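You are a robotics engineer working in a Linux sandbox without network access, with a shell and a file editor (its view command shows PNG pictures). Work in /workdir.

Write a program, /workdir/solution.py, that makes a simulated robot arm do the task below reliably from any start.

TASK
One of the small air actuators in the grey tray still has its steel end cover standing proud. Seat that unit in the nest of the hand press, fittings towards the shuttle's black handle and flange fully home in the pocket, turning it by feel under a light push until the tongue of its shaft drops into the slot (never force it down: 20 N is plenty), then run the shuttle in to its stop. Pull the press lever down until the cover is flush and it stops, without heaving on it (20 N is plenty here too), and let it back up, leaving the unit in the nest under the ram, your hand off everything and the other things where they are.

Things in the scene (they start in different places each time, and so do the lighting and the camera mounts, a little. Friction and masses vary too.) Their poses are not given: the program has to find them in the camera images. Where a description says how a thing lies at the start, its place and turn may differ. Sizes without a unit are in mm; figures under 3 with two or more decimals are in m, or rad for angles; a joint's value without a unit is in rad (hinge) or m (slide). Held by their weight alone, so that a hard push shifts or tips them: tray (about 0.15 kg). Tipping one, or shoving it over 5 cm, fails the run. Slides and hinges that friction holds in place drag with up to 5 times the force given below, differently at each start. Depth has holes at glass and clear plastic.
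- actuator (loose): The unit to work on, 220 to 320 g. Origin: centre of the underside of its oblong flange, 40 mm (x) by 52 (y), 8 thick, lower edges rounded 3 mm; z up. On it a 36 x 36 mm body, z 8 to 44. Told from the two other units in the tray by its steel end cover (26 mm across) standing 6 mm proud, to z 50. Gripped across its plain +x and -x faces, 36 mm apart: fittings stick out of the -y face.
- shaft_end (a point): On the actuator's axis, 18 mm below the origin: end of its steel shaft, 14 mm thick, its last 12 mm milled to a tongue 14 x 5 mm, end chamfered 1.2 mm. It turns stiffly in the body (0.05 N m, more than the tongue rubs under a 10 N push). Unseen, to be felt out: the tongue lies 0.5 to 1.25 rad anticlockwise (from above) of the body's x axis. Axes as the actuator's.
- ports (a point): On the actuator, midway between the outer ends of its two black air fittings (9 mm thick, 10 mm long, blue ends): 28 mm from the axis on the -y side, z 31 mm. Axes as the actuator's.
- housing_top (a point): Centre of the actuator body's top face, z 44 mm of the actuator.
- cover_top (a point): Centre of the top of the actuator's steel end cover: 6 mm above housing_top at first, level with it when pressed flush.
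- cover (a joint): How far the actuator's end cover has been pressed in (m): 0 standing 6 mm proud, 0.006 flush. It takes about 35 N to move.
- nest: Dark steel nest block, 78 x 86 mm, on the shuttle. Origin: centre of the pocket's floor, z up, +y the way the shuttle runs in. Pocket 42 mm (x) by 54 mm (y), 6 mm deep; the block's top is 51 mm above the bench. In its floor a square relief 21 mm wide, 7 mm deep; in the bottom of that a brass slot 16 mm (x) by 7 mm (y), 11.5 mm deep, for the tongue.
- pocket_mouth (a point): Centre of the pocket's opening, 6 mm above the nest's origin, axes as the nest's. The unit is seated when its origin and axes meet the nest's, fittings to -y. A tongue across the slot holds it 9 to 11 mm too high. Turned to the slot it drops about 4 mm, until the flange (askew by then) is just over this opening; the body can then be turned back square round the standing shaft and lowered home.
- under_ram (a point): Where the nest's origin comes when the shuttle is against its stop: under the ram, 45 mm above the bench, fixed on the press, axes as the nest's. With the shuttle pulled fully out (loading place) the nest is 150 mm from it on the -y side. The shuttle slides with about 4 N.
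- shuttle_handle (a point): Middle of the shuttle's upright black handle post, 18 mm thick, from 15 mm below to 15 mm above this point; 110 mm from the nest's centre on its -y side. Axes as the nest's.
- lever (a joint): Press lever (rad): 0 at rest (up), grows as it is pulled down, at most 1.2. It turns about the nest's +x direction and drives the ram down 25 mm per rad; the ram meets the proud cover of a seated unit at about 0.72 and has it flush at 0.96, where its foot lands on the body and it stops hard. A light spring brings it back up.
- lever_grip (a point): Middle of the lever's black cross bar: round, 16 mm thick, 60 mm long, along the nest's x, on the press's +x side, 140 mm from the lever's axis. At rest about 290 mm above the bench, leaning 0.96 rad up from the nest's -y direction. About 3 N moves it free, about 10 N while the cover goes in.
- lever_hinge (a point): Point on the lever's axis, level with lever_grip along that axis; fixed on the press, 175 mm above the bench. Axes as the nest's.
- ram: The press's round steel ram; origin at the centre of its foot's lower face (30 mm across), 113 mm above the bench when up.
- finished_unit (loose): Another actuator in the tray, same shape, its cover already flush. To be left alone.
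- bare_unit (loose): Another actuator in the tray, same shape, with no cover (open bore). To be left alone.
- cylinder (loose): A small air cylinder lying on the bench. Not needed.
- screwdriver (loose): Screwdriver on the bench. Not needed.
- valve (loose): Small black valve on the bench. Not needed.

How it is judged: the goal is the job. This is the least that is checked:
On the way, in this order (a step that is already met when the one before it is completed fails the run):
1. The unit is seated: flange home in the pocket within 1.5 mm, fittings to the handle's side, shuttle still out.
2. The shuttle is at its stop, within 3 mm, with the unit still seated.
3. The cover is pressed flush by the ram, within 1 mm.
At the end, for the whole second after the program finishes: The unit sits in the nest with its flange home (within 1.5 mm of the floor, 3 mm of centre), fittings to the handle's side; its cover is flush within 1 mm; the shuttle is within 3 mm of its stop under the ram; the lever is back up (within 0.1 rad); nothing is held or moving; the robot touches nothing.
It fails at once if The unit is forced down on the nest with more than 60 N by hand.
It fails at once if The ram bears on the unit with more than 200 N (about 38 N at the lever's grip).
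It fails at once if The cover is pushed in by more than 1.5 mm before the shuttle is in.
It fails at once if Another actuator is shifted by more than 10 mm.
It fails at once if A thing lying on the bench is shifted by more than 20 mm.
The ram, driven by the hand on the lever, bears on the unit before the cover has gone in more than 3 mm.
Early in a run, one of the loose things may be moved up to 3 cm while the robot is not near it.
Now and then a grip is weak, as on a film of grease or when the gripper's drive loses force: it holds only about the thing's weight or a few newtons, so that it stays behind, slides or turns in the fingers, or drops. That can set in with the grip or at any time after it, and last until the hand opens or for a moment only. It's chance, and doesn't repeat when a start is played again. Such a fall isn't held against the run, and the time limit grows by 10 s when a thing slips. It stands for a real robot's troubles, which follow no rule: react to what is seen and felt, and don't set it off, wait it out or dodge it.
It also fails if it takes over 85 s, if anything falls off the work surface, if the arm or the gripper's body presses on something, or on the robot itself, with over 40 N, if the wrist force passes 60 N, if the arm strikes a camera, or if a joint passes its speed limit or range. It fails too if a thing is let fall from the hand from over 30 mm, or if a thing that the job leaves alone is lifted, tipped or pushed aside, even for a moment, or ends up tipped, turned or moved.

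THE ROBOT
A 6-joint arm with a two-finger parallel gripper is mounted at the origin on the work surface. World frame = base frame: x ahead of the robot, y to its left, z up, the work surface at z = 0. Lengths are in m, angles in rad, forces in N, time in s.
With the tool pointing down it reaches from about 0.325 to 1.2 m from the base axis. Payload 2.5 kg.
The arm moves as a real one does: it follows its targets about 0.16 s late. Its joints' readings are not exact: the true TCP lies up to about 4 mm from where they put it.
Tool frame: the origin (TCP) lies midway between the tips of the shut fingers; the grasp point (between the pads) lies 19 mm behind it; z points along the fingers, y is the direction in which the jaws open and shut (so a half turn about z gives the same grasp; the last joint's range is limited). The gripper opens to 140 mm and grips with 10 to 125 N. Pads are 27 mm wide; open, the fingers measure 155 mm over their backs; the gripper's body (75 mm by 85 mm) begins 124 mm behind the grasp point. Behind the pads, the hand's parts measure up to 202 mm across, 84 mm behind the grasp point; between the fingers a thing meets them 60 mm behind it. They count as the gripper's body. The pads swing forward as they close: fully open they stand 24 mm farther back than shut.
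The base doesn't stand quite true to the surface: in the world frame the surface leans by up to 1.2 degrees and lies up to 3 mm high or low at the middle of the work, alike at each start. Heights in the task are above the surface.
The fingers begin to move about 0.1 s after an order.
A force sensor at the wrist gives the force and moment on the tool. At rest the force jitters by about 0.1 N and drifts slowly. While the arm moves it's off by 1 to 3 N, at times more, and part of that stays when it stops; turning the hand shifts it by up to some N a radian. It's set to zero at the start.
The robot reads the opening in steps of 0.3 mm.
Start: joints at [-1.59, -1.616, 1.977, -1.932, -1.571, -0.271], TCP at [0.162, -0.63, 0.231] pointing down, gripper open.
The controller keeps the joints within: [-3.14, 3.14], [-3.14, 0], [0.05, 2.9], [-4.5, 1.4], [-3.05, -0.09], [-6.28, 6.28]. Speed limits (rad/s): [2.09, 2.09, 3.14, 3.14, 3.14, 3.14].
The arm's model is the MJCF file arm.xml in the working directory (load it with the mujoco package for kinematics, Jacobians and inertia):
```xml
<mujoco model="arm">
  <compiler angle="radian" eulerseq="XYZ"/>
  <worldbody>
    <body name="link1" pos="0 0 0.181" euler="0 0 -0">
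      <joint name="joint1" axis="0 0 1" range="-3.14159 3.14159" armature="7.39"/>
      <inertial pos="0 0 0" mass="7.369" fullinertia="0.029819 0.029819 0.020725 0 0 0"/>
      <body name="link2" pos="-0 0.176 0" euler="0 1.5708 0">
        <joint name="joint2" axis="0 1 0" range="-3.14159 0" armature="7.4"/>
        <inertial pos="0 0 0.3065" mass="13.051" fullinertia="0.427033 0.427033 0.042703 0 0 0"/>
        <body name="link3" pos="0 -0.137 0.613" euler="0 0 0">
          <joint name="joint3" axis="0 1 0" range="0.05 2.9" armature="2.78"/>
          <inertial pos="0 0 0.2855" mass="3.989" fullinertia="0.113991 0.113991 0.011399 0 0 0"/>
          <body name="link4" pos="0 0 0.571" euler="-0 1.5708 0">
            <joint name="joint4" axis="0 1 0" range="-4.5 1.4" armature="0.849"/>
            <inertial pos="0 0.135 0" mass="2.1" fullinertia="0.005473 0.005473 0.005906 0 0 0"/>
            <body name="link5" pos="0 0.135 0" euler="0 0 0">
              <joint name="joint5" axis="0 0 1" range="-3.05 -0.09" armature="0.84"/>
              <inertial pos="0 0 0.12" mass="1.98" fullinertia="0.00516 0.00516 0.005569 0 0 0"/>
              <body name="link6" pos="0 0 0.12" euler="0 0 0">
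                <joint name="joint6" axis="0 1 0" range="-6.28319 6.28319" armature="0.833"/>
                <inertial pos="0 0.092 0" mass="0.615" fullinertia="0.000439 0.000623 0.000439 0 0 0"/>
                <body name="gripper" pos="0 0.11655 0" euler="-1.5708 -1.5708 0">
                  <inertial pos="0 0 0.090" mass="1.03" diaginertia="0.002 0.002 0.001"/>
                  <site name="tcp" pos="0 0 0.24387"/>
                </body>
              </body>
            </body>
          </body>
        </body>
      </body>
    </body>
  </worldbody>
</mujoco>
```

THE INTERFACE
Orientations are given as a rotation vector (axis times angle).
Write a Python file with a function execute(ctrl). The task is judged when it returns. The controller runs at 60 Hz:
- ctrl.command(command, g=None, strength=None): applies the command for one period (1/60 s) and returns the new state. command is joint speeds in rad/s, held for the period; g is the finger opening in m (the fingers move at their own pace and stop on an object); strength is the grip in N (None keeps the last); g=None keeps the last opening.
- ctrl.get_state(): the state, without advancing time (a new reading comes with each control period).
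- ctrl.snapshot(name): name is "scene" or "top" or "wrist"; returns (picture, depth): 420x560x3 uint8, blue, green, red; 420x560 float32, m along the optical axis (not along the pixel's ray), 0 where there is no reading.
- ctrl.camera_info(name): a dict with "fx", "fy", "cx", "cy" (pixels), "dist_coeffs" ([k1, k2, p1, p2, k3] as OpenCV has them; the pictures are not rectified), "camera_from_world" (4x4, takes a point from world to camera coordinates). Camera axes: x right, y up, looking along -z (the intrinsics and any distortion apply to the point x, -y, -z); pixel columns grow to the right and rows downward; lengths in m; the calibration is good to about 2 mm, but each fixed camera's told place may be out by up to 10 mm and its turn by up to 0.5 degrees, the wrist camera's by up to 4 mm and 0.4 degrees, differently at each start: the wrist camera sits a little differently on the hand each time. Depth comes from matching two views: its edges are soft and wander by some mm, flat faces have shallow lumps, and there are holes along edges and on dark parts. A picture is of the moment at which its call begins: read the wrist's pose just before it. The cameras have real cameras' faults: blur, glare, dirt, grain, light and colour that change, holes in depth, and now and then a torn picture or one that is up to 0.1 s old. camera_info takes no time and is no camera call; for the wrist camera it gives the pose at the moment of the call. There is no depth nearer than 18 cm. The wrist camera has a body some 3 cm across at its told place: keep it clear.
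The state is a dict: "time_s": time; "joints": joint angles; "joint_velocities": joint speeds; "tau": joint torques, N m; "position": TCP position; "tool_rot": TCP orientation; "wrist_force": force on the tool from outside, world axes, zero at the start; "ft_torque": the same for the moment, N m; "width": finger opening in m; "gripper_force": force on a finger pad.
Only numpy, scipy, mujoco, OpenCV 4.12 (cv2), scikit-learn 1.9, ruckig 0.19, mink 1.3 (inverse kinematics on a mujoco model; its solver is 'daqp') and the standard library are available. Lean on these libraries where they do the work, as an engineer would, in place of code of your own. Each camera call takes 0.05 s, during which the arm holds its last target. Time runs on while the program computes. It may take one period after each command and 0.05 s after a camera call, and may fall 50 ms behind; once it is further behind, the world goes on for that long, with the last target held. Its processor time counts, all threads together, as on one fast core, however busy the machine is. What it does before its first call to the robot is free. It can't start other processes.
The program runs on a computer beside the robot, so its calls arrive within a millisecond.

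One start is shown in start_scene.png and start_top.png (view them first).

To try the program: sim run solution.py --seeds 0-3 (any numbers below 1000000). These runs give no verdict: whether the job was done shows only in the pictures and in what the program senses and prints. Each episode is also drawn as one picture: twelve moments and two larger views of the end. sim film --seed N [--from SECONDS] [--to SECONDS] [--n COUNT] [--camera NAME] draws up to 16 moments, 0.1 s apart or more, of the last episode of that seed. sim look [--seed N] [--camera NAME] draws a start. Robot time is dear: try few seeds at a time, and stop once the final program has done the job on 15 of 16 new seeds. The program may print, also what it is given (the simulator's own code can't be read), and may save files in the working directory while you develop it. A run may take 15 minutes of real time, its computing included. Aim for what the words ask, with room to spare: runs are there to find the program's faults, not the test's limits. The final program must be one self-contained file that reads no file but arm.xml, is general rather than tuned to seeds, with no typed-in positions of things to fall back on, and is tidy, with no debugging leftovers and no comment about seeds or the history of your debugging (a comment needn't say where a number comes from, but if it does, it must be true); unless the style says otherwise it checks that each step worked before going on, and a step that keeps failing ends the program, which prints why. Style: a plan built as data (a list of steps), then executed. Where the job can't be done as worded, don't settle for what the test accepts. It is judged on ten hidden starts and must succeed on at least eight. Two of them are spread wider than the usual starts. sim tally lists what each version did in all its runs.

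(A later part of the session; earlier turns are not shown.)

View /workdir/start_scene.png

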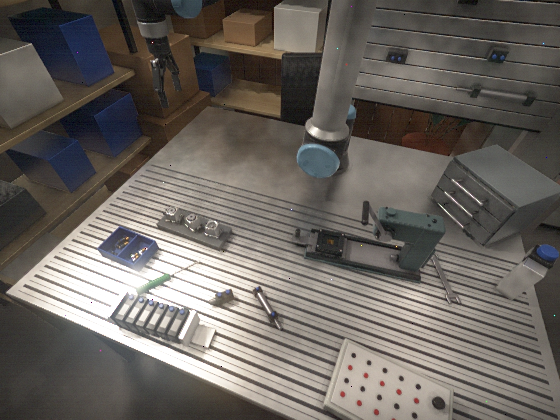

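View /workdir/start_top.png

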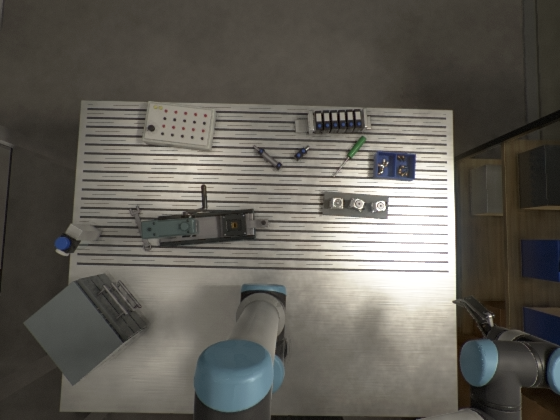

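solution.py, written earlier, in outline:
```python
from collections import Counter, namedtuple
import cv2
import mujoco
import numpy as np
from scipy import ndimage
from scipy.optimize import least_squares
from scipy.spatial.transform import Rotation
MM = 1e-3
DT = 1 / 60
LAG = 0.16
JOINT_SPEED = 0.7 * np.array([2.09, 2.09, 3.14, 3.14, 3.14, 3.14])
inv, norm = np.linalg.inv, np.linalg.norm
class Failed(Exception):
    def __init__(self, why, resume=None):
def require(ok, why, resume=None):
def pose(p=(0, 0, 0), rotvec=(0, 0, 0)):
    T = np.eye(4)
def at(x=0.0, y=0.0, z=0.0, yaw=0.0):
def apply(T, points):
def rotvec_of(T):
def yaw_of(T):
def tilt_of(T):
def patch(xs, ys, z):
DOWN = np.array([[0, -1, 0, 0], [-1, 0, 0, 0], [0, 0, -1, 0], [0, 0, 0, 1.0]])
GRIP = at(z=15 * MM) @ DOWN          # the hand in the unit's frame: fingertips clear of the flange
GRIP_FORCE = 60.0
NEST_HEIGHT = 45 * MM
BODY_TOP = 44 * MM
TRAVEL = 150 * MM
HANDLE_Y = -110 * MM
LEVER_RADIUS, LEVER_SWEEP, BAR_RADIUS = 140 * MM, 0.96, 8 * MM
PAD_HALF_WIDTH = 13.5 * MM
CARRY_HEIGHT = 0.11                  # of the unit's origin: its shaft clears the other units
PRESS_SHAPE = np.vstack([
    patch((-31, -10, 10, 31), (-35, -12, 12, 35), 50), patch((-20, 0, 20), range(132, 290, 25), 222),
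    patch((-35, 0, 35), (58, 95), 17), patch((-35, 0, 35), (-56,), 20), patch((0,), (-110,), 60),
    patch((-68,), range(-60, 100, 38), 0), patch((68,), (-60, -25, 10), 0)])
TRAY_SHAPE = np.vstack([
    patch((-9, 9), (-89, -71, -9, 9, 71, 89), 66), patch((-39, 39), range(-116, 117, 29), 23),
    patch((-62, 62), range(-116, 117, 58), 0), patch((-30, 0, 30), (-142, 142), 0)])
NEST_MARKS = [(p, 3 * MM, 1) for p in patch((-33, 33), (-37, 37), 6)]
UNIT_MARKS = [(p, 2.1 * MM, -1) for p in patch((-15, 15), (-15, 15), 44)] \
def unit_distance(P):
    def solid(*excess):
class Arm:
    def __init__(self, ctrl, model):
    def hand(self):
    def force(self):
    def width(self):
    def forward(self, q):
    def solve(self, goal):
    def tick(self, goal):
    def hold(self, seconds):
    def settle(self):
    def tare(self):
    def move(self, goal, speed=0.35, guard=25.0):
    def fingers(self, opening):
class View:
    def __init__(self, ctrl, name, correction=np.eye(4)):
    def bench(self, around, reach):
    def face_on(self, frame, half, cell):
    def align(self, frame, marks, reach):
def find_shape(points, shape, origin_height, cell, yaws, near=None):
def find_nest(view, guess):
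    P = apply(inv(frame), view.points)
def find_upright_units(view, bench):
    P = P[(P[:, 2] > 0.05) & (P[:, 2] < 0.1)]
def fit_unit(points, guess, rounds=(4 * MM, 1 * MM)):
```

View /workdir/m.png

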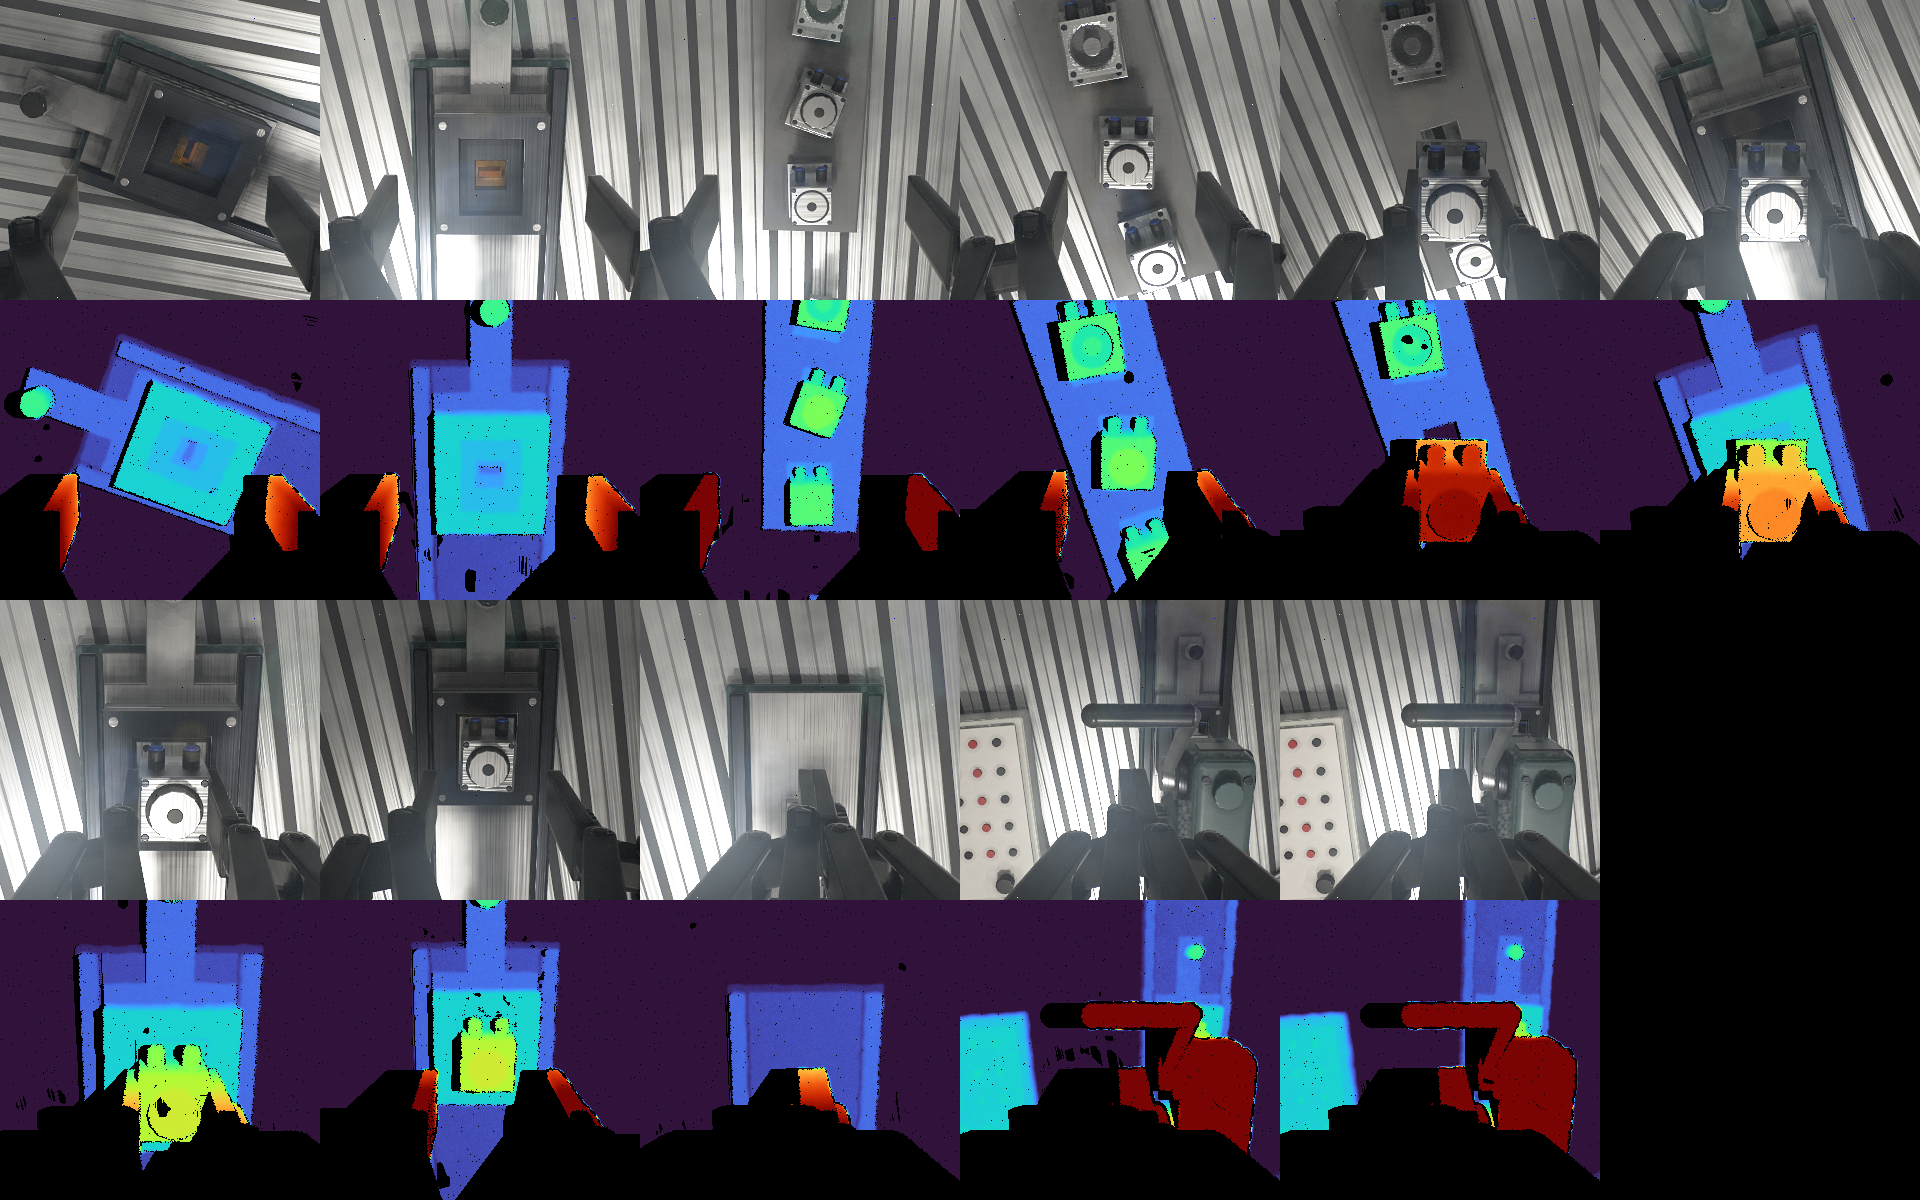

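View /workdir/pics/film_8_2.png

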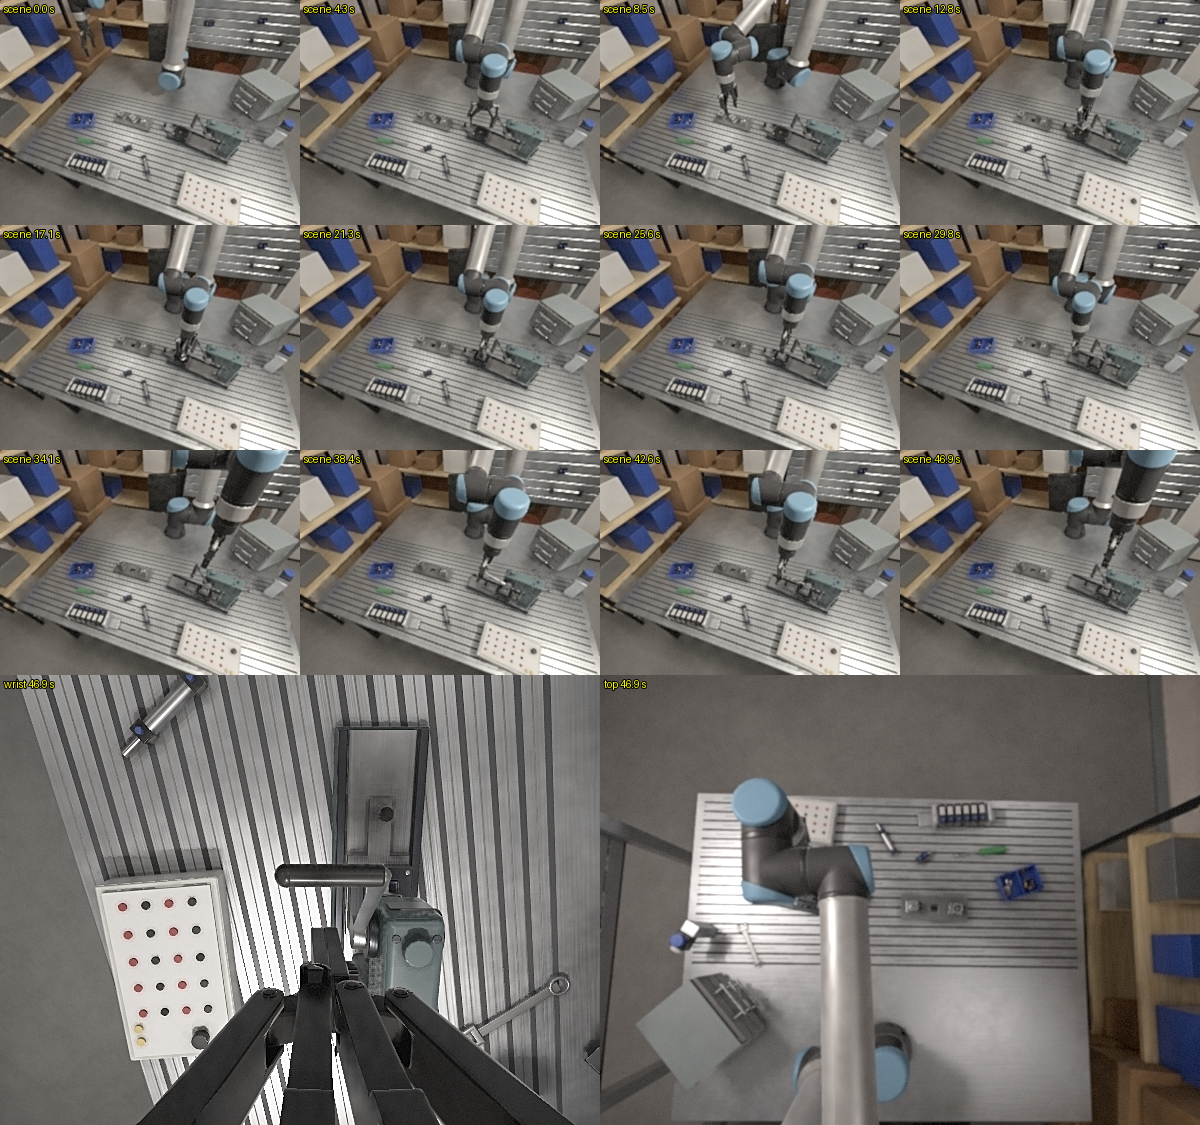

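```bash
cd /workdir; cat > off.py <<'E'
import pickle,numpy as np,cv2,glob
import solution as S
from solution import *
np.set_printoptions(precision=3,suppress=True,linewidth=170)
class Fake:
    def __init__(s,sn): s.sn=sn
    def camera_info(s,n): return s.sn[2]
    def snapshot(s,n): return s.sn[1]
def view(o,i):
    sn=o['snaps'][i]; h=pose(sn[3]['position'],sn[3]['tool_rot'])
    v=View(Fake(sn),sn[0],h@o['job']['mount']@inv(h) if sn[0]=='wrist' else np.eye(4)); v.hand=h; return v
def hmap(P,x0,x1,y0,y1,lo,hi,c=.001,k=2):
    P=P[(P[:,0]>x0)&(P[:,0]<x1)&(P[:,1]>y0)&(P[:,1]<y1)]
    H=np.full((int((y1-y0)/c)+1,int((x1-x0)/c)+1),-1.); np.maximum.at(H,(((y1-P[:,1])/c).astype(int),((P[:,0]-x0)/c).astype(int)),P[:,2])
    H=np.where(H<-.5,cv2.dilate(H,np.ones((2,2))),H)
    im=cv2.applyColorMap(np.clip((H-lo)/(hi-lo)*255,0,255).astype(np.uint8),cv2.COLORMAP_TURBO); im[H<-.5]=0
    im=cv2.resize(im,None,fx=k,fy=k,interpolation=0)
    for y in np.arange(np.ceil(y0/.05)*.05,y1,.05): r=int((y1-y)/c*k); cv2.line(im,(0,r),(30,r),(255,255,255)); cv2.putText(im,f'{y*1000:.0f}',(30,r),0,.4,(255,255,255))
    return im
E
python -c "
from off import *
a=[]
for f,ii in(('d/r524_153.pk',(1,2,10)),('d/r628_62.pk',(1,2))):
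    o=pickle.load(open(f,'rb'));N=o['job']['nest']
    for i in ii:
        P=apply(inv(N),view(o,i).points); a.append(hmap(P,-.08,.14,-.15,.25,-.045,.05 if i<10 else .26,k=1.7))
        m=(abs(abs(P[:,0])-.03)<.005)&(abs(P[:,2]+.028)<.002); print(f,i,'base front',np.percentile(P[m,1],.5))
        m=(abs(P[:,0])<.015)&(abs(P[:,2]-.021)<.002)&(P[:,1]<.06); print('handle',np.median(P[m],axis=0))
        m=(abs(P[:,0])<.025)&(abs(P[:,2]-.19)<.008)
        if m.sum()>50: print('cap',np.percentile(P[m],[2,50,98],axis=0))
cv2.imwrite('m.png',np.hstack(a))
"
```

View /workdir/m.png

```text
d/r524_153.pk 1 base front -0.1978480703358264
handle [-0.001 -0.11   0.021]
d/r524_153.pk 2 base front -0.07257115668615481
handle [ 0.001 -0.11   0.021]
d/r524_153.pk 10 base front -0.06970476014649146
handle [-0.001  0.029  0.021]
cap [[-0.013  0.126  0.182]
 [ 0.     0.137  0.188]
 [ 0.011  0.15   0.19 ]]
d/r628_62.pk 1 base front -0.07775308250806479
handle [-0.001 -0.109  0.021]
d/r628_62.pk 2 base front -0.07839168381915544
handle [ 0.001 -0.11   0.021]
```

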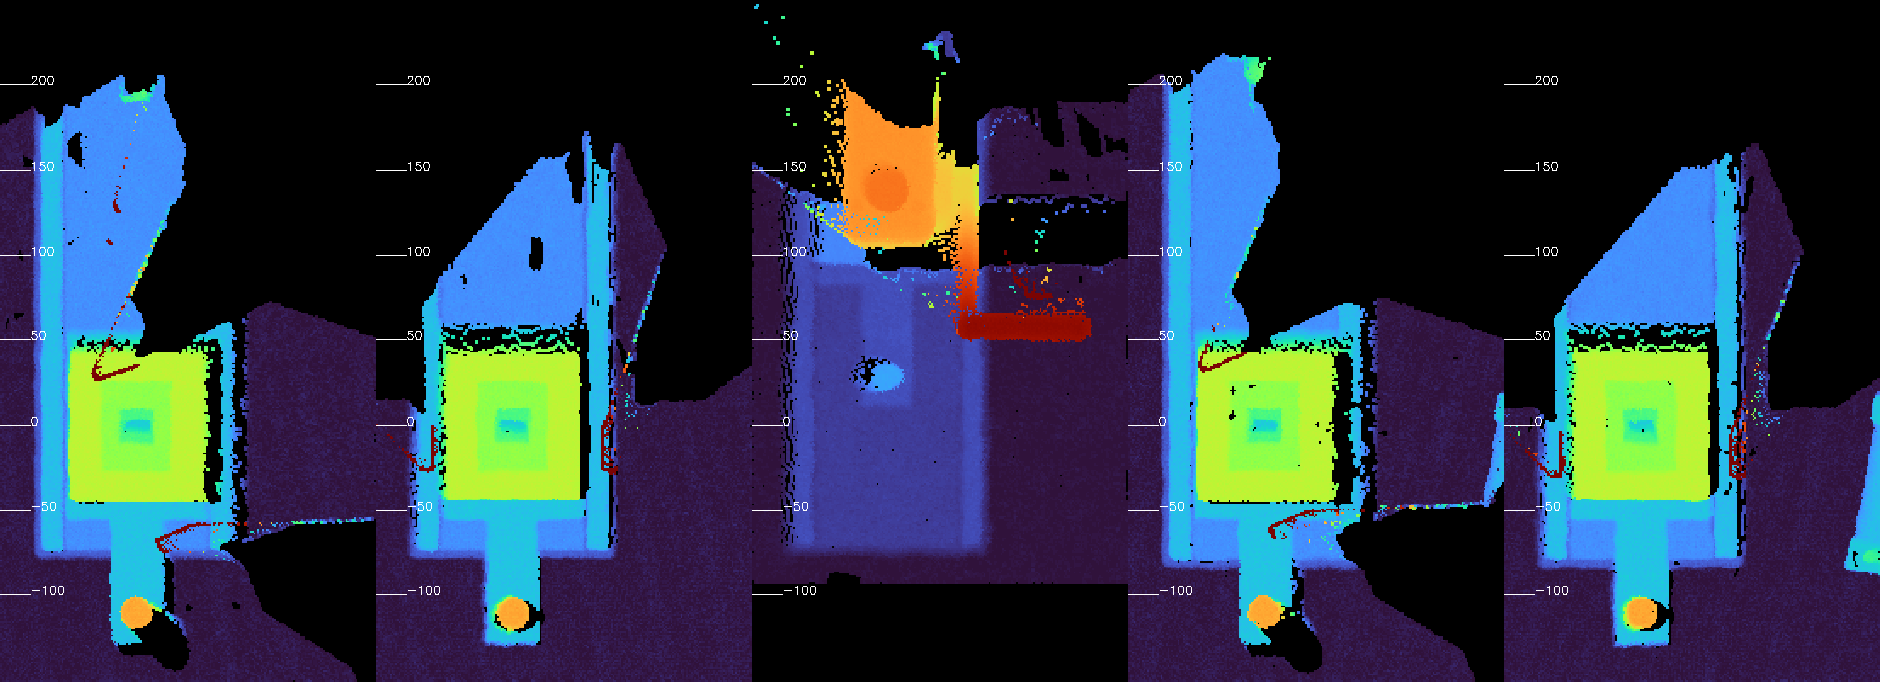

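```bash
cd /workdir; python -c "
from off import *
rows=[]
for f in('d/r524_153.pk','d/r628_62.pk'):
    o=pickle.load(open(f,'rb'));N=o['job']['nest'];a=[]
    for i in (4,5,6,8):
        v=view(o,i)
        if i==4: U=o['job']['unit']
        elif i==8: U=N
        else: U=v.hand@inv(GRIP)
        P=apply(inv(U),v.points); m=(abs(P[:,0])<.03)&(abs(P[:,1])<.035)&(P[:,2]>.012)
        if i in(5,6): m&=abs(P[:,0])<.0155
        U2,sh=fit_unit(v.points[m],U); print(i,(inv(U)@U2)[:3,3]*1000,rotvec_of(inv(U)@U2),sh); U=U2
        a.append(cv2.resize(v.face_on(U@at(z=.044),.04,.0002)[::-1],None,fx=1,fy=1))
        for centre,radius,sign in UNIT_MARKS:
            cell=.0002;n = round((radius + 1.2 * MM) / cell); r = np.hypot(*np.mgrid[-n:n + 1, -n:n + 1]) * cell
            disc = (sign * np.tanh((radius - r) / (0.4 * MM))).astype(np.float32)
            sc = cv2.matchTemplate(v.face_on(U @ pose(centre), n * cell + .0025, cell),disc, cv2.TM_CCOEFF_NORMED)
            _,s,_,pk=cv2.minMaxLoc(sc); print('   ',centre[:2]*1000+(np.array(pk)-len(sc)//2)*.2,round(s,2),end='')
        print()
    rows.append(np.hstack(a))
cv2.imwrite('m.png',np.vstack(rows))
"
```

View /workdir/m.png

```text
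4 [-0.068 -0.064  0.27 ] [-0.009 -0.002  0.007] 0.9485148514851485
    [-15.  -14.6] 0.54    [-14.  14.] 0.42    [ 14.4 -15.2] 0.62    [15. 14.] 0.6    [ 0.  -0.4] 0.98
5 [ 0.15   0.017 -0.416] [ 0.002  0.001 -0.01 ] 0.9807321772639692
    [-17.4 -15. ] 0.43    [-14.6  14.6] 0.53    [ 14.6 -14.4] 0.43    [14.4 14.6] 0.46    [0. 0.] 0.96
6 [ 0.19  -0.135 -0.423] [-0.002 -0.001  0.007] 0.974757281553398
    [-15.  -14.4] 0.36    [-14.4  17.4] 0.27    [ 14.6 -14.8] 0.33    [14.6 14.6] 0.53    [0. 0.] 0.97
8 [0.116 0.07  0.072] [ 0.006  0.004 -0.025] 0.8591800356506238
    [-14.8 -14.6] 0.42    [-14.6  14.2] 0.38    [ 15.  -14.6] 0.44    [14.4 14.2] 0.3    [-0.2  0. ] 0.97
4 [-0.251  0.285  0.288] [ 0.001  0.007 -0.003] 0.9494773519163763
    [-14.6 -14.4] 0.63    [-14.2  14.2] 0.5    [ 14.6 -14. ] 0.76    [14.2 14.8] 0.76    [-0.2  0.2] 0.97
5 [ 0.768  0.134 -0.391] [-0.003 -0.004 -0.011] 0.9702380952380952
    [-14.8 -14.4] 0.65    [-14.8  14.4] 0.7    [ 14.2 -13.8] 0.68    [13.8 14.8] 0.87    [-0.6  0.2] 0.97
6 [ 0.194 -0.137 -0.419] [-0.009  0.005  0.002] 0.9780876494023905
    [-14.6 -14.2] 0.69    [-14.4  15. ] 0.57    [ 14.2 -14. ] 0.68    [14.4 15. ] 0.86    [-0.4  0. ] 0.95
8 [-0.085 -0.201  0.123] [ 0.003 -0.001 -0.022] 0.8872727272727273
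    [-14. -14.] 0.44    [-13.6  14.4] 0.45    [ 15. -14.] 0.47    [15.  14.4] 0.53    [0.4 0.4] 0.95
[ WARN:0@0.918] global loadsave.cpp:1063 imwrite_ Unsupported depth image for selected encoder is fallbacked to CV_8U.
```

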